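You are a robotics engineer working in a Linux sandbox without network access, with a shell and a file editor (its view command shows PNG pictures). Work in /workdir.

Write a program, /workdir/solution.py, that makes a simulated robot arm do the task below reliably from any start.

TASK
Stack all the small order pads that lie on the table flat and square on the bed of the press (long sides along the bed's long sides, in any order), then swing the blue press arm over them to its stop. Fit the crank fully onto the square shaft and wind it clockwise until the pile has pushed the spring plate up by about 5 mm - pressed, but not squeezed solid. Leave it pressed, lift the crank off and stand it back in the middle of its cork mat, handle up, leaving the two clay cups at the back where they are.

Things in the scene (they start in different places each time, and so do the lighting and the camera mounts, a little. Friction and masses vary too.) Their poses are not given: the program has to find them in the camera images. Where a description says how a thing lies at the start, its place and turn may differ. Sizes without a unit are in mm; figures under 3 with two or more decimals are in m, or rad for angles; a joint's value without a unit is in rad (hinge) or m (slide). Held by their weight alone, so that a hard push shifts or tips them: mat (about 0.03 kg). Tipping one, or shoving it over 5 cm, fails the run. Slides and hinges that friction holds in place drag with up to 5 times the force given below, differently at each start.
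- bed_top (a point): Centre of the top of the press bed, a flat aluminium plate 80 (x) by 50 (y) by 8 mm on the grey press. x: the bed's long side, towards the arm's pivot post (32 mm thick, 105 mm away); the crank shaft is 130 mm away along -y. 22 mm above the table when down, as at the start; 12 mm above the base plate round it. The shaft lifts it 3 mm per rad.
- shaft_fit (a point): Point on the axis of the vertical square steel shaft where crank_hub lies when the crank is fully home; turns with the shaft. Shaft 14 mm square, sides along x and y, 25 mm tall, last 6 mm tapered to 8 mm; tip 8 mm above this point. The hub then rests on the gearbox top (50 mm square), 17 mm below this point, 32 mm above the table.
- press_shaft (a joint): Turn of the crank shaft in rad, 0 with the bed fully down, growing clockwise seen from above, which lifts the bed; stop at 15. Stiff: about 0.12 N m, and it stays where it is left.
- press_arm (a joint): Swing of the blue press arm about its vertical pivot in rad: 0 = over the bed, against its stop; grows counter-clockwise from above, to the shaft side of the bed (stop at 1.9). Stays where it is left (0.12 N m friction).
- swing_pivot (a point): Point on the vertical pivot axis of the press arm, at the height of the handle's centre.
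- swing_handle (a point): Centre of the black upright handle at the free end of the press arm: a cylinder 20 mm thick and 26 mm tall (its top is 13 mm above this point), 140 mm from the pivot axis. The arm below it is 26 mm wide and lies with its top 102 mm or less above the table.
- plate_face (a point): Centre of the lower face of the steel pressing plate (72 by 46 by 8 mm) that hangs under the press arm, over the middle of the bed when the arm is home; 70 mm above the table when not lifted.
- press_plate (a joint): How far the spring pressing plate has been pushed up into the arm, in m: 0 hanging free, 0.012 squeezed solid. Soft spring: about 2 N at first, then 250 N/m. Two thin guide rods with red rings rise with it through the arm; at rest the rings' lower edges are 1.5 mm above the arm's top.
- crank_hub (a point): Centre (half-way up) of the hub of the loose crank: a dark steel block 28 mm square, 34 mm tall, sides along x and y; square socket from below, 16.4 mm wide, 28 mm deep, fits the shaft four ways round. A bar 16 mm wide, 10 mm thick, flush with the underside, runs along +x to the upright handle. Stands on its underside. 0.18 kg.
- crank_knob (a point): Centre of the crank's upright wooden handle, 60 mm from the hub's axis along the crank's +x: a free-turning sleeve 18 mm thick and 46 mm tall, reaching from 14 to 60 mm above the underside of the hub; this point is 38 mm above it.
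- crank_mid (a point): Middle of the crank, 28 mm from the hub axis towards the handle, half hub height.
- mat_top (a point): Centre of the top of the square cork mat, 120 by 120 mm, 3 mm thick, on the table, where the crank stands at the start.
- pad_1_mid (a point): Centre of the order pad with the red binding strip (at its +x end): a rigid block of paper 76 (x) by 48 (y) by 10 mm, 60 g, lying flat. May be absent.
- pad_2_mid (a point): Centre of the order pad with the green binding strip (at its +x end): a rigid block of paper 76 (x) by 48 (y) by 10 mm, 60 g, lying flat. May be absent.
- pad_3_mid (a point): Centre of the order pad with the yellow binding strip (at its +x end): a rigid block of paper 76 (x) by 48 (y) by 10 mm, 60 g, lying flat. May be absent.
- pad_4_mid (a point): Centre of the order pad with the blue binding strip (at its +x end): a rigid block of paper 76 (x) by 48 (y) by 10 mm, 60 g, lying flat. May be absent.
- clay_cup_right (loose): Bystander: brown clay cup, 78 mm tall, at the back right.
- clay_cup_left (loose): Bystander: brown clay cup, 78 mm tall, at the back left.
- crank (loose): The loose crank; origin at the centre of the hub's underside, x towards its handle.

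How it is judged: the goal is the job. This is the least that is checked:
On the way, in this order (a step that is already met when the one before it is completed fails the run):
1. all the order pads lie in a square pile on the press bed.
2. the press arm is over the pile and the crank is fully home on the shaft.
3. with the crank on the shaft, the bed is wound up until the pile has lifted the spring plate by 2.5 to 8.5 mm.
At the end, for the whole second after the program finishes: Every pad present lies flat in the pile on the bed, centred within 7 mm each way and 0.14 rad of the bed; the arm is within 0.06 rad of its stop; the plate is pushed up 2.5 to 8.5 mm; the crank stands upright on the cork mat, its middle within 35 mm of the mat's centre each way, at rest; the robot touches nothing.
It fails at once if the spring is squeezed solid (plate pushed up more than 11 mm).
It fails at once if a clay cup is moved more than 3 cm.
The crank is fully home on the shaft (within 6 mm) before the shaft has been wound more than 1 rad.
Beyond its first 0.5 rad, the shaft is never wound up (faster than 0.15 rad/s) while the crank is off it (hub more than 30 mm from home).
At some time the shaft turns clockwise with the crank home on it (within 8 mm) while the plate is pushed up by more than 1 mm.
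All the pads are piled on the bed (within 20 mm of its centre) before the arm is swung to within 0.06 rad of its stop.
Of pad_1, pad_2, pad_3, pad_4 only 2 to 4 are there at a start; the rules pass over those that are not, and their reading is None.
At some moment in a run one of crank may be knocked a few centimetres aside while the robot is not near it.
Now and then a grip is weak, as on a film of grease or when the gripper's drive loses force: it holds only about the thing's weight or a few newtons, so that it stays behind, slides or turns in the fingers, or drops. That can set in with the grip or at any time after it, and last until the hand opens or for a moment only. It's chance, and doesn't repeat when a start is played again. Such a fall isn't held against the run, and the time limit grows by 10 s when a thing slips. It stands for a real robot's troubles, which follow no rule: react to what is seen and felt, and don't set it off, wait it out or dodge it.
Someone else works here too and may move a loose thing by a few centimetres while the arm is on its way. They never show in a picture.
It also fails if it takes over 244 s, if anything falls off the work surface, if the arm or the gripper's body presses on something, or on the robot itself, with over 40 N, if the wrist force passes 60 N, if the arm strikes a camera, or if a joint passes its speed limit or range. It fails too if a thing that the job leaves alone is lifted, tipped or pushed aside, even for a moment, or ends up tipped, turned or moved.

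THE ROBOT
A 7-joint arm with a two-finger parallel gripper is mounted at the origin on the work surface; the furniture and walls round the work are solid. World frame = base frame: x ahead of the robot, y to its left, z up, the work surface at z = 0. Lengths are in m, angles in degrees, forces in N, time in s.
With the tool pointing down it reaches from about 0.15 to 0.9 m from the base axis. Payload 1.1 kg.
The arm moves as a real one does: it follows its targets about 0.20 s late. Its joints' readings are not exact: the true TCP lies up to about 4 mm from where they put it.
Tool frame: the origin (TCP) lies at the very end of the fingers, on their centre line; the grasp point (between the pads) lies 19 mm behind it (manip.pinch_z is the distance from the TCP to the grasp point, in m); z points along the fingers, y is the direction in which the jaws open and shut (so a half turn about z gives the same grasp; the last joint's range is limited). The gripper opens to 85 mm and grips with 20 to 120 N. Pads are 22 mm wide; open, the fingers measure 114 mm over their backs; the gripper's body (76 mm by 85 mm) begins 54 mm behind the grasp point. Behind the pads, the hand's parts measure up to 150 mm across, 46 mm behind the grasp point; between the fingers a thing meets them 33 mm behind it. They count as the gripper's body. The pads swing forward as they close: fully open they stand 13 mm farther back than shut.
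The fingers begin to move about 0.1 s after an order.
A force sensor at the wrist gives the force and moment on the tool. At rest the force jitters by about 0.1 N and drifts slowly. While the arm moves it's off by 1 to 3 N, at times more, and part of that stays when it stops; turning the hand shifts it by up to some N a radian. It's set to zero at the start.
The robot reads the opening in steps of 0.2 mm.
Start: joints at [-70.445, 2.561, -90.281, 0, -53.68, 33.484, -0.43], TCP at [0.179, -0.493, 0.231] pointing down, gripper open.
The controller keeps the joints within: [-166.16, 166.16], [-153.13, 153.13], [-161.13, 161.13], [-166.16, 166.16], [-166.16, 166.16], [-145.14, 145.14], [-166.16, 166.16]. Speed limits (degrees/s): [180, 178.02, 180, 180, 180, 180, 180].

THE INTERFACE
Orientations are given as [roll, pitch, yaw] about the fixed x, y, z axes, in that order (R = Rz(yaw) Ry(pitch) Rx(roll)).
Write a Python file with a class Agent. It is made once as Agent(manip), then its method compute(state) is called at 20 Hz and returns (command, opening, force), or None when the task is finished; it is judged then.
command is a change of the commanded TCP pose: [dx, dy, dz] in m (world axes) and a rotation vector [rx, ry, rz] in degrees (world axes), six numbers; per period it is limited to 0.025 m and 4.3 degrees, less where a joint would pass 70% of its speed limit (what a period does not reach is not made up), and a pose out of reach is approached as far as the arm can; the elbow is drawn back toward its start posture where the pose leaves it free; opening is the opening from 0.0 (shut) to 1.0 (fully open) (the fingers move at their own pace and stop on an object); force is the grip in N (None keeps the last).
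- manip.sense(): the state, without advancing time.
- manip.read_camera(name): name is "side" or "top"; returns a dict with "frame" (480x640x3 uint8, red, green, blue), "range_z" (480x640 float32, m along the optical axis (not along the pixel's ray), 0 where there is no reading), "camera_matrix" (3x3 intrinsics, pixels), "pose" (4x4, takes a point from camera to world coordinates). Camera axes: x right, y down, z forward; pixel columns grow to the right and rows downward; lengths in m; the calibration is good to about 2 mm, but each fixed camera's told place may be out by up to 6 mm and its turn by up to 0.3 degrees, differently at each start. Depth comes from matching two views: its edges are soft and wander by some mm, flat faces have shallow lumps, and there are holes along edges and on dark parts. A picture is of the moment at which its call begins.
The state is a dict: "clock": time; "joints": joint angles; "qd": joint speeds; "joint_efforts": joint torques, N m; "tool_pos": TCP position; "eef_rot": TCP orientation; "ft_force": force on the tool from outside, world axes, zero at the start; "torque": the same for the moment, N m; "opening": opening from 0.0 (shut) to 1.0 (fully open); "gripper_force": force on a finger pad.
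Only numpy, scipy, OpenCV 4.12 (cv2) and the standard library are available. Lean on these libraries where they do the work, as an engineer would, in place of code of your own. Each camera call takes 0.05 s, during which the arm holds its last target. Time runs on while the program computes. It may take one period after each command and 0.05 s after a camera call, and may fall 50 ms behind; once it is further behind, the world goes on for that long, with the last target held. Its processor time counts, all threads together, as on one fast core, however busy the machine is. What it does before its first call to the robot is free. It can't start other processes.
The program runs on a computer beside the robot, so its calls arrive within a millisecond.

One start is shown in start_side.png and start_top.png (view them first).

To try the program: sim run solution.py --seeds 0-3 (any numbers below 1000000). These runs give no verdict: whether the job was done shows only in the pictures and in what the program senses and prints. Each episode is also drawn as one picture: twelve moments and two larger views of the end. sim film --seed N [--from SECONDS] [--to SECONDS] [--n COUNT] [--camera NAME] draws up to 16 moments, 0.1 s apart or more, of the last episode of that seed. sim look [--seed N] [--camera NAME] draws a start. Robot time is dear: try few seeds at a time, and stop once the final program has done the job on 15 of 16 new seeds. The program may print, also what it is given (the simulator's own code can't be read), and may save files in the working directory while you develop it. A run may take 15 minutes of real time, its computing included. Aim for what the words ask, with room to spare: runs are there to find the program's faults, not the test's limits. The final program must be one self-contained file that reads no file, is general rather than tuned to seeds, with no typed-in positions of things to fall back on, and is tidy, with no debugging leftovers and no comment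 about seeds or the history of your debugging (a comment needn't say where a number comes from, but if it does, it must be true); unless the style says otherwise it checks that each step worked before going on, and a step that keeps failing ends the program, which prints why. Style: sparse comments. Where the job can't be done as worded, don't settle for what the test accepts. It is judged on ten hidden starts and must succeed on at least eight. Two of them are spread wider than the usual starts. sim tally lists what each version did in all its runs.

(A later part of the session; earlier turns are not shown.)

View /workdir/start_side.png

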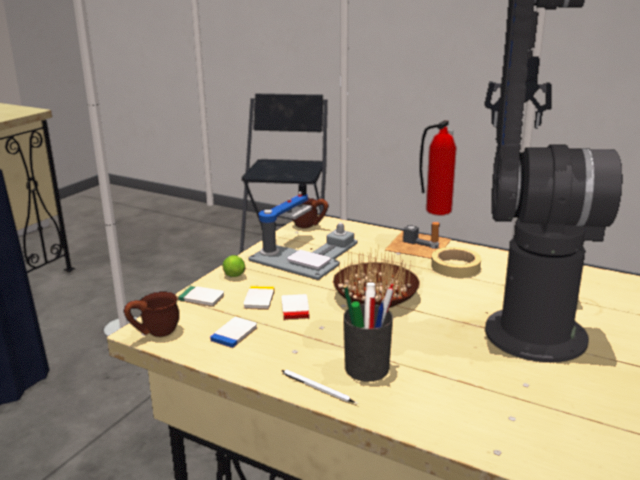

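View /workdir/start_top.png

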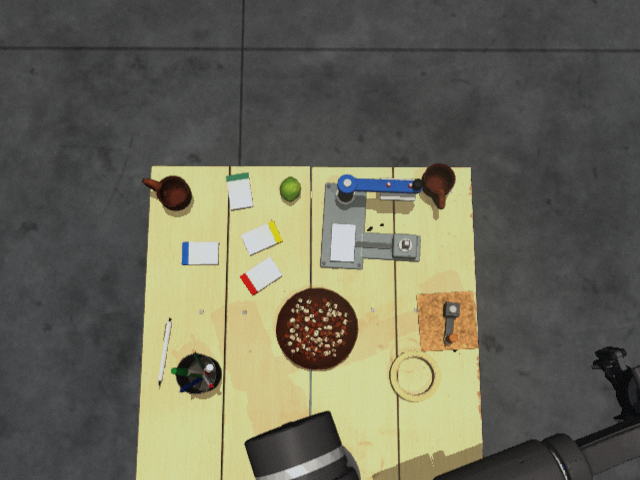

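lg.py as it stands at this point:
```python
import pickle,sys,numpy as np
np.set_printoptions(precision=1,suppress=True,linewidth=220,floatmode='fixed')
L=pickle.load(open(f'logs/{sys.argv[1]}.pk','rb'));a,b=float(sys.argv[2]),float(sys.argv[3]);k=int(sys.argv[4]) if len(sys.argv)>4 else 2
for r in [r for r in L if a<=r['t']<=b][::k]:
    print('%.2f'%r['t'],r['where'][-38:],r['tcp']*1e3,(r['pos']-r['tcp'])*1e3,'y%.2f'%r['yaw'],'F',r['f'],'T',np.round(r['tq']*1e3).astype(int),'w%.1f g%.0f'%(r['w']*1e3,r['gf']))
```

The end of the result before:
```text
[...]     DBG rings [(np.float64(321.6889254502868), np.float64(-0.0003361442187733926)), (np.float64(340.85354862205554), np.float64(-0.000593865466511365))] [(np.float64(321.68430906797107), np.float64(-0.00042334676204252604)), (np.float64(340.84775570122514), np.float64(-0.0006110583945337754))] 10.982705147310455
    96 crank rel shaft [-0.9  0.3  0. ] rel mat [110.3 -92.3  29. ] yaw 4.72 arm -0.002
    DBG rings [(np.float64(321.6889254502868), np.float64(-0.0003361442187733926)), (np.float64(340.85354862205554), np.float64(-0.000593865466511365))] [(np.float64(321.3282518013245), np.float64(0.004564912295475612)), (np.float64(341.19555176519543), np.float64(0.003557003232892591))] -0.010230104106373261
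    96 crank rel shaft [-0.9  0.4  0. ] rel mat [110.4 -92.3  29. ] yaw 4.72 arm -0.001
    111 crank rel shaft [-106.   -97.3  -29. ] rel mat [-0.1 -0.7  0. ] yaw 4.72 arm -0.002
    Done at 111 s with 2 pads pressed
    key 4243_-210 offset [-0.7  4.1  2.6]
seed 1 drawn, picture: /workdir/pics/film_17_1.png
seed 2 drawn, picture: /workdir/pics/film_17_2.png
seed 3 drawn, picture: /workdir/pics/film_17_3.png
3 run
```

```bash
cd /workdir; python3 lg.py 4584_-3 101 110 2; echo; python3 lg.py 4243_-210 32 40 3; cat > pk.py <<'E'
import pickle,sys,glob,numpy as np,itertools
for f in sys.argv[1:]:
    L=pickle.load(open(f'logs/{f}.pk','rb'));print(f)
    for k,g in itertools.groupby(L,lambda r:r['where']):
        g=list(g);F=np.array([r['raw'] for r in g]);n=np.linalg.norm(F,axis=1)
        if n.max()>10: print('   %.1f'%g[n.argmax()]['t'],k,F[n.argmax()].round(1))
E
python3 pk.py 4243_-210 4853_-682
```

View /workdir/pics/film_17_1.png

```text
101.02 urn_crank/grip_hub/reach/travel/settle [ 469.5 -128.8   85.2] [ 1.3 -0.2 -7.2] y-1.47 F [-0.2 -0.3 -1.0] T [-8 -1 23] w49.9 g0
101.12 urn_crank/grip_hub/reach/travel/settle [ 470.1 -129.1   80.6] [ 0.7  0.1 -2.6] y-1.47 F [-0.3  0.0  0.1] T [ -5 -11  -3] w49.9 g0
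101.22 urn_crank/grip_hub/reach/travel/settle [ 471.1 -129.3   79.9] [-0.3  0.4 -1.9] y-1.47 F [-0.0  0.3  0.1] T [-12 -15  -2] w49.9 g0
101.32 urn_crank/grip_hub/reach/travel/settle [ 471.4 -129.5   79.7] [-0.6  0.5 -1.7] y-1.47 F [-0.0 -0.3  0.1] T [ -3 -15  -3] w49.9 g0
101.42 urn_crank/grip_hub/reach/travel/settle [ 471.4 -129.5   79.6] [-0.6  0.5 -1.6] y-1.47 F [-0.0 -0.1  0.0] T [10 -9 -2] w49.9 g0
101.52 urn_crank/grip_hub/reach/travel/settle [ 471.2 -129.4   79.2] [-0.4  0.5 -1.2] y-1.47 F [ 0.2 -0.3 -0.2] T [-17  15   5] w49.9 g0
101.62 return_crank/grip_hub/reach/tare [ 471.1 -129.3   78.9] [-0.3  0.4 -0.9] y-1.47 F [-0.1 -0.0  0.2] T [ -7 -15  -3] w49.9 g0
101.72 return_crank/grip_hub/reach/creep [ 471.0 -129.4   78.8] [-0.2  0.4 -1.9] y-1.47 F [ 0.1  0.1 -0.1] T [6 7 6] w49.9 g0
101.82 return_crank/grip_hub/reach/creep [ 471.0 -129.3   78.7] [-0.2  0.4 -4.0] y-1.47 F [-0.1  0.2 -0.4] T [  0 -11  -4] w49.9 g0
101.92 return_crank/grip_hub/reach/creep [ 471.1 -129.4   78.0] [-0.3  0.5 -5.4] y-1.47 F [-0.1 -0.2  0.1] T [ -7 -14  -9] w49.9 g0
102.02 return_crank/grip_hub/reach/creep [ 471.0 -129.4   76.2] [-0.2  0.4 -5.8] y-1.47 F [-0.1  0.1  0.1] T [-6 10 -3] w49.9 g0
102.12 return_crank/grip_hub/reach/creep [ 470.9 -129.3   74.1] [-0.1  0.3 -5.8] y-1.47 F [-0.2  0.1  0.5] T [-11  10   7] w49.9 g0
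102.22 return_crank/grip_hub/reach/creep [ 470.9 -129.4   71.9] [-0.1  0.4 -5.9] y-1.47 F [-0.2 -0.0  0.1] T [-25 -13  -8] w49.9 g0
102.32 return_crank/grip_hub/reach/creep [ 470.9 -129.3   69.8] [-0.0  0.4 -5.8] y-1.47 F [ 0.1  0.3 -0.1] T [ -1   1 -10] w49.9 g0
102.42 return_crank/grip_hub/reach/creep [ 470.9 -129.3   67.7] [-0.1  0.4 -5.9] y-1.47 F [ 0.1 -0.2  0.2] T [-12  -1  -9] w49.9 g0
102.52 return_crank/grip_hub/reach/creep [ 470.9 -129.3   65.5] [-0.1  0.4 -5.9] y-1.47 F [-0.2 -0.2  0.2] T [ 2  2 -8] w49.9 g0
102.62 return_crank/grip_hub/reach/creep [ 470.9 -129.3   63.3] [-0.1  0.4 -5.9] y-1.47 F [-0.3 -0.3  0.1] T [ -7  -5 -15] w49.9 g0
102.72 return_crank/grip_hub/reach/creep [ 471.0 -129.3   61.2] [-0.1  0.4 -6.0] y-1.47 F [0.1 0.2 0.0] T [-4  9  1] w49.9 g0
102.82 return_crank/grip_hub/reach/creep [ 470.9 -129.3   59.0] [-0.1  0.4 -5.9] y-1.47 F [0.2 0.3 0.1] T [ -4   3 -12] w49.9 g0
102.92 return_crank/grip_hub/reach/creep [ 470.9 -129.3   56.9] [-0.1  0.4 -6.0] y-1.47 F [-0.1 -0.0  0.3] T [ -9   1 -14] w49.9 g0
103.02 return_crank/grip_hub/reach/creep [ 470.9 -129.3   54.7] [-0.1  0.4 -5.9] y-1.47 F [-0.4  0.2 -0.1] T [  6 -15   1] w49.9 g0
103.12 return_crank/grip_hub/reach/creep [ 470.9 -129.3   52.5] [-0.1  0.4 -6.0] y-1.47 F [-0.0 -0.0  0.3] T [-25  -3  -4] w49.9 g0
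103.22 return_crank/grip_hub/reach/creep [ 470.9 -129.3   50.3] [-0.1  0.4 -5.9] y-1.47 F [-0.4 -0.1  0.1] T [-19  -5 -10] w49.9 g0
103.32 return_crank/grip_hub/reach/creep [ 470.9 -129.3   48.2] [-0.1  0.4 -5.9] y-1.47 F [-0.4  0.0  0.2] T [-8 -5 -2] w49.9 g0
103.42 return_crank/grip_hub/reach/creep [ 470.9 -129.3   46.1] [-0.1  0.4 -6.0] y-1.47 F [-0.2  0.2  0.0] T [ 1 -2  5] w49.9 g0
103.52 return_crank/grip_hub/reach/creep [ 470.9 -129.3   43.9] [-0.1  0.4 -4.9] y-1.47 F [-0.1  0.1  0.2] T [-10  19  11] w49.9 g0
103.62 return_crank/grip_hub/reach/creep [ 470.9 -129.3   41.7] [-0.1  0.4 -2.7] y-1.47 F [-0.2 -0.2 -0.1] T [10  1  2] w49.9 g0
103.72 return_crank/grip_hub/reach/creep [ 470.8 -129.3   40.3] [ 0.1  0.3 -1.3] y-1.47 F [-0.3  0.1  0.1] T [ 4 -4 18] w49.9 g0
103.82 return_crank/grip_hub/close/wait [ 470.8 -129.3   39.9] [-0.0  0.4 -0.9] y-1.47 F [-0.2 -0.0  0.0] T [-8  9 -6] w49.9 g0
103.92 return_crank/grip_hub/close/wait [ 471.0 -129.3   39.8] [-0.2  0.4 -0.8] y-1.47 F [-0.2  0.1 -0.1] T [-7 -3 -9] w49.9 g0
104.02 return_crank/grip_hub/close [ 471.0 -129.4   39.8] [-0.2  0.4 -0.8] y-1.47 F [-0.2  0.0 -0.3] T [-19   6   7] w36.9 g0
104.12 return_crank/grip_hub/close [ 471.4 -129.5   40.1] [-0.6  0.6 -0.8] y-1.47 F [-2.2  1.0 15.5] T [117 530  -1] w26.8 g73
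104.22 return_crank/grip_hub/close/relax [ 471.4 -129.5   40.0] [-0.7  0.6 -0.0] y-1.47 F [-2.3  1.0 17.2] T [160 593  -8] w26.8 g73
104.32 return_crank/relax [ 471.4 -129.5   39.9] [-0.7  0.5  0.5] y-1.47 F [ 0.2 -0.1  1.6] T [-36 -70  13] w26.8 g71
104.42 return_crank/relax [ 471.3 -129.4   39.8] [-0.6  0.5  0.6] y-1.47 F [ 0.1 -0.3 -0.4] T [-51 -26   1] w27.7 g8
104.52 return_crank/relax [ 471.3 -129.5   39.9] [-0.6  0.5  0.5] y-1.47 F [ 0.2 -0.5 -0.5] T [-36  10   3] w27.9 g5
104.62 return_crank/relax [ 471.3 -129.4   39.8] [-0.6  0.5  0.6] y-1.47 F [ 0.1 -0.1 -0.5] T [-47  -5 -19] w27.9 g5
104.72 return_crank/lift_off_shaft/move [ 471.3 -129.5   39.8] [-0.6  0.5  0.6] y-1.47 F [ 0.2 -0.2 -0.6] T [-18 -16   1] w27.9 g5
104.82 rn_crank/lift_off_shaft/slide_on_shaft [ 471.2 -129.4   39.8] [-0.5  0.5  1.9] y-1.47 F [-0.0  0.1 -0.4] T [-41 -79   6] w27.9 g5
104.92 rn_crank/lift_off_shaft/slide_on_shaft [ 470.9 -129.3   39.8] [-0.2  0.4  4.4] y-1.47 F [ 0.3 -0.3 -0.3] T [-30 -95  20] w27.9 g5
105.02 rn_crank/lift_off_shaft/slide_on_shaft [ 470.8 -129.2   40.4] [-0.0  0.3  6.2] y-1.47 F [ 2.5  0.1 -0.8] T [  30 -457   13] w27.9 g5
105.12 rn_crank/lift_off_shaft/slide_on_shaft [ 470.7 -129.0   42.3] [0.3 0.1 6.9] y-1.47 F [ 4.1  0.4 -0.9] T [  65 -761   16] w27.9 g5
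105.22 rn_crank/lift_off_shaft/slide_on_shaft [ 470.6 -128.9   45.2] [0.4 0.0 6.5] y-1.47 F [ 3.5  0.6 -0.5] T [  66 -686    5] w27.7 g4
105.32 rn_crank/lift_off_shaft/slide_on_shaft [ 470.6 -129.0   48.2] [0.6 0.1 6.0] y-1.47 F [ 3.2  0.9 -0.3] T [  38 -570    4] w27.7 g4
105.42 rn_crank/lift_off_shaft/slide_on_shaft [ 470.6 -129.0   50.9] [0.7 0.1 5.8] y-1.47 F [ 2.4  0.6 -1.0] T [  46 -491   22] w27.7 g5
105.52 rn_crank/lift_off_shaft/slide_on_shaft [ 470.5 -128.9   53.4] [0.8 0.0 5.8] y-1.47 F [ 2.0  0.0 -0.6] T [  36 -382   14] w27.7 g5
105.62 rn_crank/lift_off_shaft/slide_on_shaft [ 470.6 -129.0   56.0] [0.8 0.0 5.7] y-1.47 F [ 1.6  0.3 -0.7] T [  22 -314    9] w27.7 g5
105.72 rn_crank/lift_off_shaft/slide_on_shaft [ 470.6 -129.0   58.5] [0.8 0.1 5.7] y-1.47 F [ 0.6  0.0 -0.3] T [  18 -204   12] w27.7 g5
105.82 rn_crank/lift_off_shaft/slide_on_shaft [ 470.6 -129.0   61.0] [0.8 0.0 5.7] y-1.47 F [ 0.5  0.1 -1.0] T [-18 -92  -4] w27.7 g5
105.92 rn_crank/lift_off_shaft/slide_on_shaft [ 470.6 -129.0   63.5] [0.8 0.1 4.8] y-1.47 F [ 0.2 -0.3 -2.9] T [-18 -28  10] w25.0 g69
106.02 rn_crank/lift_off_shaft/slide_on_shaft [ 470.6 -129.0   65.8] [0.8 0.1 3.3] y-1.47 F [ 0.0 -0.5 -2.7] T [-24  20  -3] w25.0 g69
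106.12 rn_crank/lift_off_shaft/slide_on_shaft [ 470.9 -129.1   67.8] [0.5 0.1 2.9] y-1.47 F [-0.4 -0.0 -2.4] T [ 53 -10  -7] w25.0 g69
106.22 return_crank/move [ 471.1 -129.1   69.1] [0.3 0.2 4.8] y-1.47 F [ 0.1 -0.1 -2.5] T [25 11 -6] w25.0 g69
106.32 return_crank/move [ 471.1 -129.1   70.5] [0.3 0.2 6.5] y-1.47 F [ 0.1 -0.0 -2.8] T [40  5 -8] w25.0 g69
106.42 return_crank/stand_on_mat/move [ 471.0 -129.1   73.2] [-1.6 -1.4  3.8] y-1.47 F [-0.4 -0.0 -1.7] T [45  8  3] w25.0 g69
106.52 return_crank/stand_on_mat/move [ 471.6 -129.3   76.2] [-8.2 -6.0  0.8] y-1.47 F [-0.0 -0.5 -2.1] T [46 -4  2] w25.0 g69
106.62 return_crank/stand_on_mat/move [ 471.0 -130.4   78.2] [-17.5 -12.9  -1.2] y-1.47 F [ 0.4  1.0 -2.5] T [92  4 -7] w25.0 g69
106.72 return_crank/stand_on_mat/move [ 469.7 -134.1   80.4] [-30.2 -20.4  -3.4] y-1.47 F [ 9.7  9.3 -0.2] T [ 2172 -2100    44] w24.7 g69
106.82 back_off/relax [ 466.8 -139.0   82.8] [ 7.5  6.8 -0.2] y-1.47 F [15.1 19.2  9.6] T [ 4460 -3522    12] w24.7 g70
106.92 back_off/relax [ 459.9 -146.7   84.8] [14.5 14.4 -1.7] y-1.47 F [-0.3 -3.7  8.0] T [-232 -188  -38] w24.7 g71
107.02 back_off/relax [ 459.1 -146.2   85.0] [15.3 13.8 -1.5] y-1.47 F [-1.2 -2.1  6.3] T [-259  180  -12] w24.7 g71
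107.12 back_off/creep [ 460.7 -144.9   85.4] [13.6 12.5 -2.8] y-1.47 F [-0.3 -1.2  4.0] T [-148   84    8] w24.7 g71
107.22 back_off/open [ 461.4 -144.2   85.3] [13.0 11.8  0.6] y-1.47 F [-1.3 -2.2  7.9] T [-282  170   -9] w24.7 g71
107.32 back_off/open [ 461.6 -143.8   85.5] [12.8 11.5  0.4] y-1.47 F [-0.4 -1.3  3.2] T [-176   -4  -17] w24.7 g71
107.42 back_off/move [ 460.6 -143.1   85.5] [13.8 10.7  0.9] y-1.47 F [-0.2 -0.1 -0.0] T [  7 -26  -4] w37.6 g0
107.52 back_off/move [ 460.6 -142.5   85.3] [13.8 10.1  4.3] y-1.47 F [-0.1 -0.1 -0.3] T [ 0 -1 -5] w38.7 g0
107.62 back_off/move [ 460.5 -142.1   85.4] [13.9  9.7  9.9] y-1.47 F [-0.2 -0.1 -0.2] T [-8  6  7] w38.7 g0
107.72 back_off/move [ 460.0 -141.7   86.6] [14.3  9.3 14.3] y-1.47 F [-0.1 -0.2 -0.5] T [  4 -17  -4] w38.7 g0
107.82 back_off/move [ 459.6 -141.4   89.5] [14.7  9.0 17.1] y-1.47 F [-0.4  0.1 -0.7] T [-3 14  0] w38.7 g0
107.92 back_off/move [ 460.0 -141.5   95.2] [14.3  9.1 17.0] y-1.47 F [-0.1 -0.3  0.1] T [  8   5 -10] w38.7 g0
108.02 back_off/move [ 460.5 -141.6  101.8] [13.8  9.3 13.7] y-1.47 F [-0.1 -0.5  0.8] T [ 17 -23  -5] w38.7 g0
108.12 nk/survey_crank/survey_crank/look/move [ 460.9 -141.7  107.9] [13.5  9.3  9.1] y-1.47 F [ 0.3  0.1 -0.2] T [ 8  6 23] w38.7 g0
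108.22 nk/survey_crank/survey_crank/look/move [ 461.1 -141.8  112.2] [13.2  9.5 13.4] y-1.47 F [-0.2 -0.4 -0.2] T [-13  -6 -13] w38.7 g0
108.32 nk/survey_crank/survey_crank/look/move [ 460.6 -141.6  115.0] [13.7  9.2 27.6] y-1.47 F [-0.1  0.2 -0.4] T [-5  5 -6] w38.7 g0
108.42 nk/survey_crank/survey_crank/look/move [ 459.9 -141.2  121.5] [14.4  8.8 41.4] y-1.47 F [-0.3  0.1 -1.0] T [-9 -5 -2] w38.7 g0
108.52 nk/survey_crank/survey_crank/look/move [ 460.1 -141.1  135.4] [14.3  8.8 40.4] y-1.47 F [-0.6 -0.3 -1.1] T [-7 -6  7] w38.7 g0
108.62 nk/survey_crank/survey_crank/look/move [ 461.4 -141.6  153.6] [13.0  9.2 26.4] y-1.47 F [ 1.1 -0.2  0.6] T [  5   2 -14] w38.7 g0
108.72 nk/survey_crank/survey_crank/look/move [ 462.3 -141.9  168.5] [ 8.5 12.1 12.0] y-1.47 F [-0.3  0.3  0.8] T [-6 -5  4] w38.7 g0
108.82 nk/survey_crank/survey_crank/look/move [ 461.8 -141.6  175.8] [-1.4 19.4  6.3] y-1.47 F [ 0.5 -0.1  0.5] T [-14 -43   7] w38.7 g0
108.92 nk/survey_crank/survey_crank/look/move [ 459.5 -139.8  179.4] [-16.5  30.2   5.3] y-1.47 F [ 0.4 -0.8  0.2] T [-36 -51  -7] w38.7 g0
109.02 nk/survey_crank/survey_crank/look/move [ 450.9 -133.6  181.8] [-32.2  41.7   6.6] y-1.47 F [ 1.2 -0.3  0.1] T [-44 -47   2] w38.7 g0
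109.12 nk/survey_crank/survey_crank/look/move [ 435.0 -122.4  183.8] [-44.1  50.8   8.8] y-1.47 F [ 0.7  0.6 -0.5] T [-30 -46  10] w38.7 g0
109.22 nk/survey_crank/survey_crank/look/move [ 414.0 -106.9  187.4] [-50.9  55.5   9.4] y-1.47 F [ 0.8  0.1 -0.6] T [-46 -38  -3] w38.7 g0
109.32 nk/survey_crank/survey_crank/look/move [388.6 -88.2 191.9] [-53.4  57.0   9.2] y-1.47 F [ 0.1 -0.4  0.4] T [-14 -18  13] w38.7 g0
109.42 nk/survey_crank/survey_crank/look/move [361.6 -68.2 196.4] [-54.2  57.3   8.9] y-1.47 F [-0.7 -0.1 -1.2] T [ -3 -25   4] w38.7 g0
109.52 nk/survey_crank/survey_crank/look/move [334.0 -48.0 200.8] [-54.4  57.3   8.7] y-1.47 F [ 0.1 -0.5 -0.1] T [-17 -15 -10] w38.7 g0
109.62 nk/survey_crank/survey_crank/look/move [306.4 -27.6 205.0] [-53.7  56.6   8.5] y-1.47 F [-0.1  1.1 -1.5] T [-15  11  -1] w38.7 g0
109.72 nk/survey_crank/survey_crank/look/move [279.5  -7.2 209.2] [-47.8  51.4   7.5] y-1.47 F [ 0.3 -0.6 -0.1] T [15 15 -2] w38.7 g0
109.82 nk/survey_crank/survey_crank/look/move [253.5  12.3 213.2] [-35.6  42.0   5.6] y-1.47 F [-0.7  0.3 -0.6] T [  7  40 -12] w38.7 g0
109.92 nk/survey_crank/survey_crank/look/move [230.9  28.8 216.4] [-20.1  30.6   3.4] y-1.47 F [-1.0 -0.7 -0.2] T [24 42 21] w38.7 g0

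32.02 /move_pad/move_pad/reach/travel/settle [407.5 110.1  23.4] [-0.6  0.3 -1.4] y-1.20 F [ 0.1 -0.1  0.6] T [  9 -15   5] w64.1 g0
32.22 pile_pads/move_pad/move_pad/reach/tare [407.3 110.0  22.9] [-0.3  0.3 -0.9] y-1.20 F [ 0.2 -0.3  0.8] T [-5  8 -8] w64.1 g0
32.37 ile_pads/move_pad/move_pad/reach/creep [407.2 110.0  22.8] [-0.2  0.4 -3.0] y-1.20 F [-0.1 -0.0 -0.1] T [ 7  4 19] w64.1 g0
32.52 ile_pads/move_pad/move_pad/reach/creep [407.2 110.0  21.9] [-0.2  0.4 -5.4] y-1.20 F [-0.2 -0.0 -0.0] T [-4  1  3] w64.1 g0
32.67 ile_pads/move_pad/move_pad/reach/creep [407.1 109.9  19.1] [-0.1  0.4 -5.9] y-1.20 F [ 0.2 -0.1  0.2] T [0 0 3] w64.1 g0
32.82 ile_pads/move_pad/move_pad/reach/creep [407.0 109.9  15.8] [-0.0  0.5 -5.9] y-1.20 F [-0.0  0.3  0.2] T [-6 -5 -3] w64.1 g0
32.97 ile_pads/move_pad/move_pad/reach/creep [407.1 109.9  12.6] [-0.1  0.4 -6.0] y-1.20 F [ 0.1 -0.4 -0.1] T [-1 -2  2] w64.1 g0
33.12 ile_pads/move_pad/move_pad/reach/creep [407.0 109.9   9.3] [-0.1  0.4 -6.0] y-1.20 F [-0.2  0.2  0.4] T [12  0 -8] w64.1 g0
33.27 ile_pads/move_pad/move_pad/reach/creep [407.1 109.9   6.0] [-0.1  0.4 -6.0] y-1.20 F [ 0.1  0.1 -0.0] T [ -6 -14   1] w64.1 g0
33.42 ile_pads/move_pad/move_pad/reach/creep [407.1 109.9   2.7] [-0.1  0.4 -3.8] y-1.20 F [ 0.1 -0.2  0.2] T [ 5 -3 -4] w64.1 g0
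33.57 ile_pads/move_pad/move_pad/reach/creep [406.9 109.8   0.2] [ 0.1  0.5 -1.3] y-1.20 F [ 0.3 -0.2  0.1] T [-13  -7   9] w64.1 g0
33.72 pile_pads/move_pad/move_pad/close/wait [407.1 109.9  -0.3] [-0.1  0.4 -0.8] y-1.20 F [-0.0  0.1  0.1] T [  0 -12   2] w64.1 g0
33.87 pile_pads/move_pad/move_pad/close [407.1 110.0  -0.3] [-0.1  0.4 -0.8] y-1.20 F [-0.1 -0.0 -0.2] T [-9  1  5] w50.8 g0
34.02 ile_pads/move_pad/move_pad/close/relax [407.5 110.0  -0.1] [-0.5  0.3  0.2] y-1.20 F [-1.3 -0.3 19.5] T [-74 284  -9] w46.6 g33
34.17 pile_pads/move_pad/move_pad/move [407.5 110.0  -0.0] [-0.5  0.3  4.0] y-1.20 F [-1.6 -0.4 19.7] T [-78 281  -6] w46.6 g33
34.32 pile_pads/move_pad/move_pad/move [407.5 110.0   0.1] [-0.5  0.3 14.6] y-1.20 F [ 0.2 -0.0 -0.2] T [-39 -10   6] w46.3 g36
34.47 ile_pads/move_pad/move_pad/travel/move [404.0 109.1   5.3] [ 3.0  1.3 14.4] y-1.20 F [-0.6  0.0 -0.9] T [-3 42  4] w46.3 g36
34.62 ile_pads/move_pad/move_pad/travel/move [406.0 109.6  14.5] [ 0.9  0.7 26.7] y-1.20 F [ 0.5  0.1 -1.2] T [ -6 -11   3] w46.3 g36
34.77 ile_pads/move_pad/move_pad/travel/move [405.8 109.6  28.2] [ 1.2  0.8 47.4] y-1.20 F [-0.7  0.3 -1.9] T [-9  3  3] w46.3 g36
34.92 ile_pads/move_pad/move_pad/travel/move [407.0 109.9  56.3] [-0.0  0.4 40.8] y-1.20 F [ 0.8  0.2 -0.2] T [-1  4  0] w46.3 g36
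35.07 ile_pads/move_pad/move_pad/travel/move [408.9 110.4  85.4] [-1.9 -0.5 15.8] y-1.20 F [-0.7  0.4 -0.2] T [ 9 11  0] w46.3 g36
35.22 ile_pads/move_pad/move_pad/travel/move [408.4 110.2  98.9] [-0.5 -6.7  2.3] y-1.14 F [ 0.1 -0.0 -0.6] T [ 21 -13  -6] w46.3 g36
35.37 ile_pads/move_pad/move_pad/travel/move [407.4 106.7 100.8] [  2.4 -17.5   0.4] y-1.01 F [ 1.0  0.6 -0.3] T [ 9  0 -5] w46.3 g36
35.52 ile_pads/move_pad/move_pad/travel/move [409.4  97.3 102.0] [  3.1 -28.4  -0.8] y-0.82 F [-0.7  1.0 -0.8] T [29  4 -5] w46.3 g36
35.67 ile_pads/move_pad/move_pad/travel/move [413.1  81.1 103.5] [  2.1 -32.9  -2.3] y-0.62 F [ 1.5 -0.1 -0.2] T [6 3 1] w46.3 g36
35.82 ile_pads/move_pad/move_pad/travel/move [416.6  61.1 104.3] [  1.4 -33.7  -3.1] y-0.43 F [ 0.2  0.1 -0.2] T [3 7 8] w46.3 g36
35.97 ile_pads/move_pad/move_pad/travel/move [419.1  40.3 104.2] [  1.6 -33.7  -3.0] y-0.24 F [-0.4  0.4  0.1] T [-21   3  -6] w47.2 g13
36.12 ile_pads/move_pad/move_pad/travel/move [420.8  19.5 104.3] [  2.1 -29.7  -3.1] y-0.08 F [-0.1  1.4 -0.3] T [-12  -9   0] w47.2 g13
36.27 ile_pads/move_pad/move_pad/travel/move [421.1   0.2 103.8] [  3.0 -19.4  -2.6] y0.00 F [ 0.4  0.3 -0.4] T [-23   8  -6] w47.2 g13
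36.42 ile_pads/move_pad/move_pad/travel/move [422.0 -13.4 103.6] [ 2.3 -7.6 -3.6] y0.02 F [-0.4 -0.5 -0.9] T [ -3 -18   7] w47.2 g13
36.57 ile_pads/move_pad/move_pad/travel/move [422.6 -19.7 103.2] [  1.7  -1.3 -21.6] y0.02 F [-0.8  0.2 -0.4] T [-18  24  -4] w47.2 g13
36.72 ile_pads/move_pad/move_pad/travel/move [426.9 -21.2  96.9] [ -2.6   0.1 -46.0] y0.02 F [-0.3  0.3  1.0] T [ -9 -31   5] w47.2 g13
36.87 ile_pads/move_pad/move_pad/travel/move [426.0 -21.2  70.4] [ -1.7   0.2 -30.5] y0.02 F [-0.9  0.5 -0.5] T [-9 22  6] w47.2 g13
37.02 e_pads/move_pad/move_pad/travel/settle [422.7 -21.2  47.4] [ 1.6  0.2 -7.5] y0.02 F [-0.3 -0.1 -1.4] T [ 9 15 -2] w47.2 g13
37.17 e_pads/move_pad/move_pad/travel/settle [423.8 -21.3  41.7] [ 0.5  0.3 -1.8] y0.02 F [ 0.0  0.1 -0.9] T [ -3 -17   4] w47.2 g13
37.32 e_pads/move_pad/move_pad/travel/settle [424.8 -21.4  41.5] [-0.5  0.4 -1.5] y0.02 F [ 0.0  0.4 -0.3] T [ 17 -11  -6] w47.2 g13
37.47 e_pads/move_pad/move_pad/travel/settle [424.7 -21.4  41.2] [-0.4  0.4 -1.3] y0.02 F [ 0.1 -0.0 -0.4] T [-9 12  8] w47.2 g13
37.62 pile_pads/move_pad/move_pad/tare [424.6 -21.4  40.9] [-0.3  0.4 -1.0] y0.02 F [-0.1 -0.0 -0.6] T [15  8 11] w47.2 g13
37.77 pile_pads/move_pad/move_pad/creep [424.4 -21.4  40.7] [-0.1  0.4 -1.8] y0.02 F [ 0.0  0.1 -0.2] T [-17  -8  -8] w47.2 g13
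37.92 pile_pads/move_pad/move_pad/creep [424.5 -21.4  40.2] [-0.2  0.4 -3.0] y0.02 F [ 0.0  0.2 -0.1] T [-13  -1   0] w47.2 g13
38.07 pile_pads/move_pad/move_pad/creep [424.4 -21.4  38.9] [-0.1  0.4 -3.2] y0.02 F [ 0.4 -0.1  0.1] T [  7   9 -12] w47.2 g13
38.22 pile_pads/move_pad/move_pad/creep [424.3 -21.4  37.2] [-0.0  0.4 -3.2] y0.02 F [ 0.1 -0.0 -0.0] T [-17  10  -6] w47.2 g13
38.37 pile_pads/move_pad/move_pad/creep [424.4 -21.4  35.7] [-0.1  0.4 -3.3] y0.02 F [-0.2  0.1 -0.1] T [-15  -8 -11] w47.2 g13
38.52 pile_pads/move_pad/move_pad/creep [424.4 -21.3  34.1] [-0.1  0.3 -3.3] y0.02 F [0.0 0.2 0.4] T [-13   0  -5] w47.2 g13
38.67 pile_pads/move_pad/move_pad/creep [424.4 -21.4  32.5] [-0.1  0.4 -3.3] y0.02 F [-0.2  0.2  0.2] T [6 1 6] w47.2 g13
38.82 pile_pads/move_pad/move_pad/creep [424.6 -21.4  31.1] [-0.3  0.4 -3.5] y0.02 F [-0.2  0.9  1.8] T [82 27 -3] w47.2 g13
38.97 pile_pads/move_pad/move_pad/creep [424.6 -21.4  29.4] [-0.3  0.4 -3.5] y0.02 F [-0.1  0.9  2.0] T [124  -4  -5] w47.2 g13
39.12 pile_pads/move_pad/move_pad/creep [424.6 -21.4  27.8] [-0.2  0.4 -2.8] y0.02 F [0.0 0.9 2.0] T [107 -27 -15] w47.5 g13
39.27 pile_pads/move_pad/move_pad/creep [424.4 -21.4  26.2] [-0.1  0.4 -1.3] y0.02 F [0.3 0.7 1.6] T [ 67 -10  19] w47.5 g13
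39.42 back_off/relax [424.3 -21.4  25.7] [-0.0  0.4 -0.8] y0.02 F [-0.2  0.6  1.7] T [ 56 -13  18] w47.5 g13
39.57 back_off/relax [424.3 -21.4  25.6] [-0.0  0.4 -0.7] y0.02 F [-0.0  0.6  2.0] T [46 14 17] w47.5 g13
39.72 back_off/creep [424.4 -21.4  25.6] [-0.0  0.4 -1.6] y0.02 F [-0.1  0.4  1.7] T [40 -2 14] w47.5 g13
39.87 back_off/creep [424.4 -21.4  25.5] [-0.1  0.4 -4.4] y0.02 F [-0.4  0.7  1.8] T [45 56 26] w47.5 g13
4243_-210
   4.8 calibrate/creep [-2.  -0.  12.1]
   4.9 calibrate/move [-4.   0.2 22.3]
   13.7 calibrate/move [-0.8 10.8  1.4]
   21.0 pile_pads/move_pad/move_pad/close [-2.4 -0.9 21.7]
   21.1 pile_pads/move_pad/move_pad/close/relax [-1.8 -1.2 16.9]
   21.2 pile_pads/move_pad/move_pad/move [-1.7 -1.1 16.8]
   26.2 pile_pads/move_pad/move_pad/wait [-3.2  0.3 17.6]
   26.3 pile_pads/move_pad/move_pad/open [-3.   0.2 17.8]
   33.9 pile_pads/move_pad/move_pad/close [-0.9  0.  22.6]
   34.1 pile_pads/move_pad/move_pad/close/relax [-1.4 -0.5 19.7]
   34.2 pile_pads/move_pad/move_pad/move [-1.6 -0.4 19.8]
   40.0 back_off/creep [-5.3  0.3 31.9]
   40.1 back_off/open [-7.5  0.5 42.3]
   48.9 close_press [-0.8  4.7 16.2]
   53.9 close_press/wait [-1.7 -7.2  9.8]
   54.2 close_press/open [-1.6  5.3 11.4]
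   62.3 fit_crank/grip_hub/close [-0.8  1.4 17.4]
   62.4 fit_crank/grip_hub/close/relax [-0.8  1.1 17.7]
   62.6 fit_crank/move [-0.9  1.3 17.7]
   68.6 fit_crank/lower_onto_shaft/slide_on_shaft [-5.6  1.8 25.7]
   68.7 fit_crank/lower_onto_shaft [-5.2  1.8 25.7]
   68.8 fit_crank/open [-5.6  1.6 25.5]
   78.0 wind_press/turn_crank [-7.1 -2.1 13. ]
   102.1 return_crank/grip_hub/close [-1.7  0.7 17.2]
   102.2 return_crank/grip_hub/close/relax [-1.9  1.3 18.9]
   102.3 return_crank/relax [-1.7  0.7 18.6]
   108.0 return_crank/stand_on_mat/creep [-2.3  3.4 17.3]
   108.1 return_crank/stand_on_mat/wait [-3.7  6.1 39.1]
   108.2 return_crank/stand_on_mat/open [-4.   6.1 38. ]
4853_-682
   4.8 calibrate/creep [-3.2  0.5 18. ]
   4.8 calibrate/move [-3.   0.5 18. ]
   8.4 calibrate/move [-6.9  1.3  8. ]
   29.1 pile_pads/move_pad/move_pad/close [-1.2 -1.3 22.5]
   29.2 pile_pads/move_pad/move_pad/close/relax [-1.6 -1.  18. ]
   29.3 pile_pads/move_pad/move_pad/move [-1.6 -1.2 17.9]
   34.2 pile_pads/move_pad/move_pad/creep [-1.6  0.6 11.8]
   34.3 pile_pads/move_pad/move_pad/wait [-3.   0.8 16.5]
   34.5 pile_pads/move_pad/move_pad/open [-3.2  0.8 16.6]
   42.3 pile_pads/move_pad/move_pad/close [-1.5 -1.7 22.9]
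   42.4 pile_pads/move_pad/move_pad/close/relax [-1.3 -1.5 18.4]
   42.5 pile_pads/move_pad/move_pad/move [-1.6 -1.5 18.4]
   47.8 pile_pads/move_pad/move_pad/wait [-2.7  0.6 13.6]
   47.9 pile_pads/move_pad/move_pad/open [-2.8  0.7 13.4]
   55.5 pile_pads/move_pad/move_pad/close [-1.  -0.9 22.7]
   55.6 pile_pads/move_pad/move_pad/close/relax [-1.5 -0.2 19.2]
   55.7 pile_pads/move_pad/move_pad/move [-1.9 -0.2 19.1]
   60.6 pile_pads/move_pad/move_pad/wait [-2.9  0.1 13.7]
   60.6 pile_pads/move_pad/move_pad/open [-2.8  0.1 13.7]
   69.3 close_press [ 1.   5.3 16. ]
   74.6 close_press/wait [-1.6 -8.3 10.8]
   74.9 close_press/open [-0.4  5.7 12.2]
   83.4 fit_crank/grip_hub/close [-0.9  1.2 15.4]
   83.5 fit_crank/grip_hub/close/relax [-1.   0.8 15.8]
   83.7 fit_crank/move [-0.7  0.8 15.8]
   89.3 fit_crank/lower_onto_shaft/slide_on_shaft [-4.4  2.5 22. ]
   89.4 fit_crank/lower_onto_shaft [-4.3  2.6 21.8]
   89.5 fit_crank/open [-4.4  2.6 21.9]
   98.9 wind_press/turn_crank [-8.5 -1.7 15. ]
   118.9 return_crank/grip_hub/close [-1.9  0.5 15.6]
   119.0 return_crank/grip_hub/close/relax [-1.8  0.7 16.6]
   119.4 return_crank/relax [-1.9  0.6 16.2]
   119.5 return_crank/lift_off_shaft/move [-1.8  0.5 14.7]
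   125.0 return_crank/stand_on_mat/creep [-2.7  0.7 15. ]
   125.1 return_crank/stand_on_mat/wait [-4.3  2.7 32.9]
   125.1 return_crank/stand_on_mat/open [-4.4  3.1 33.1]
```

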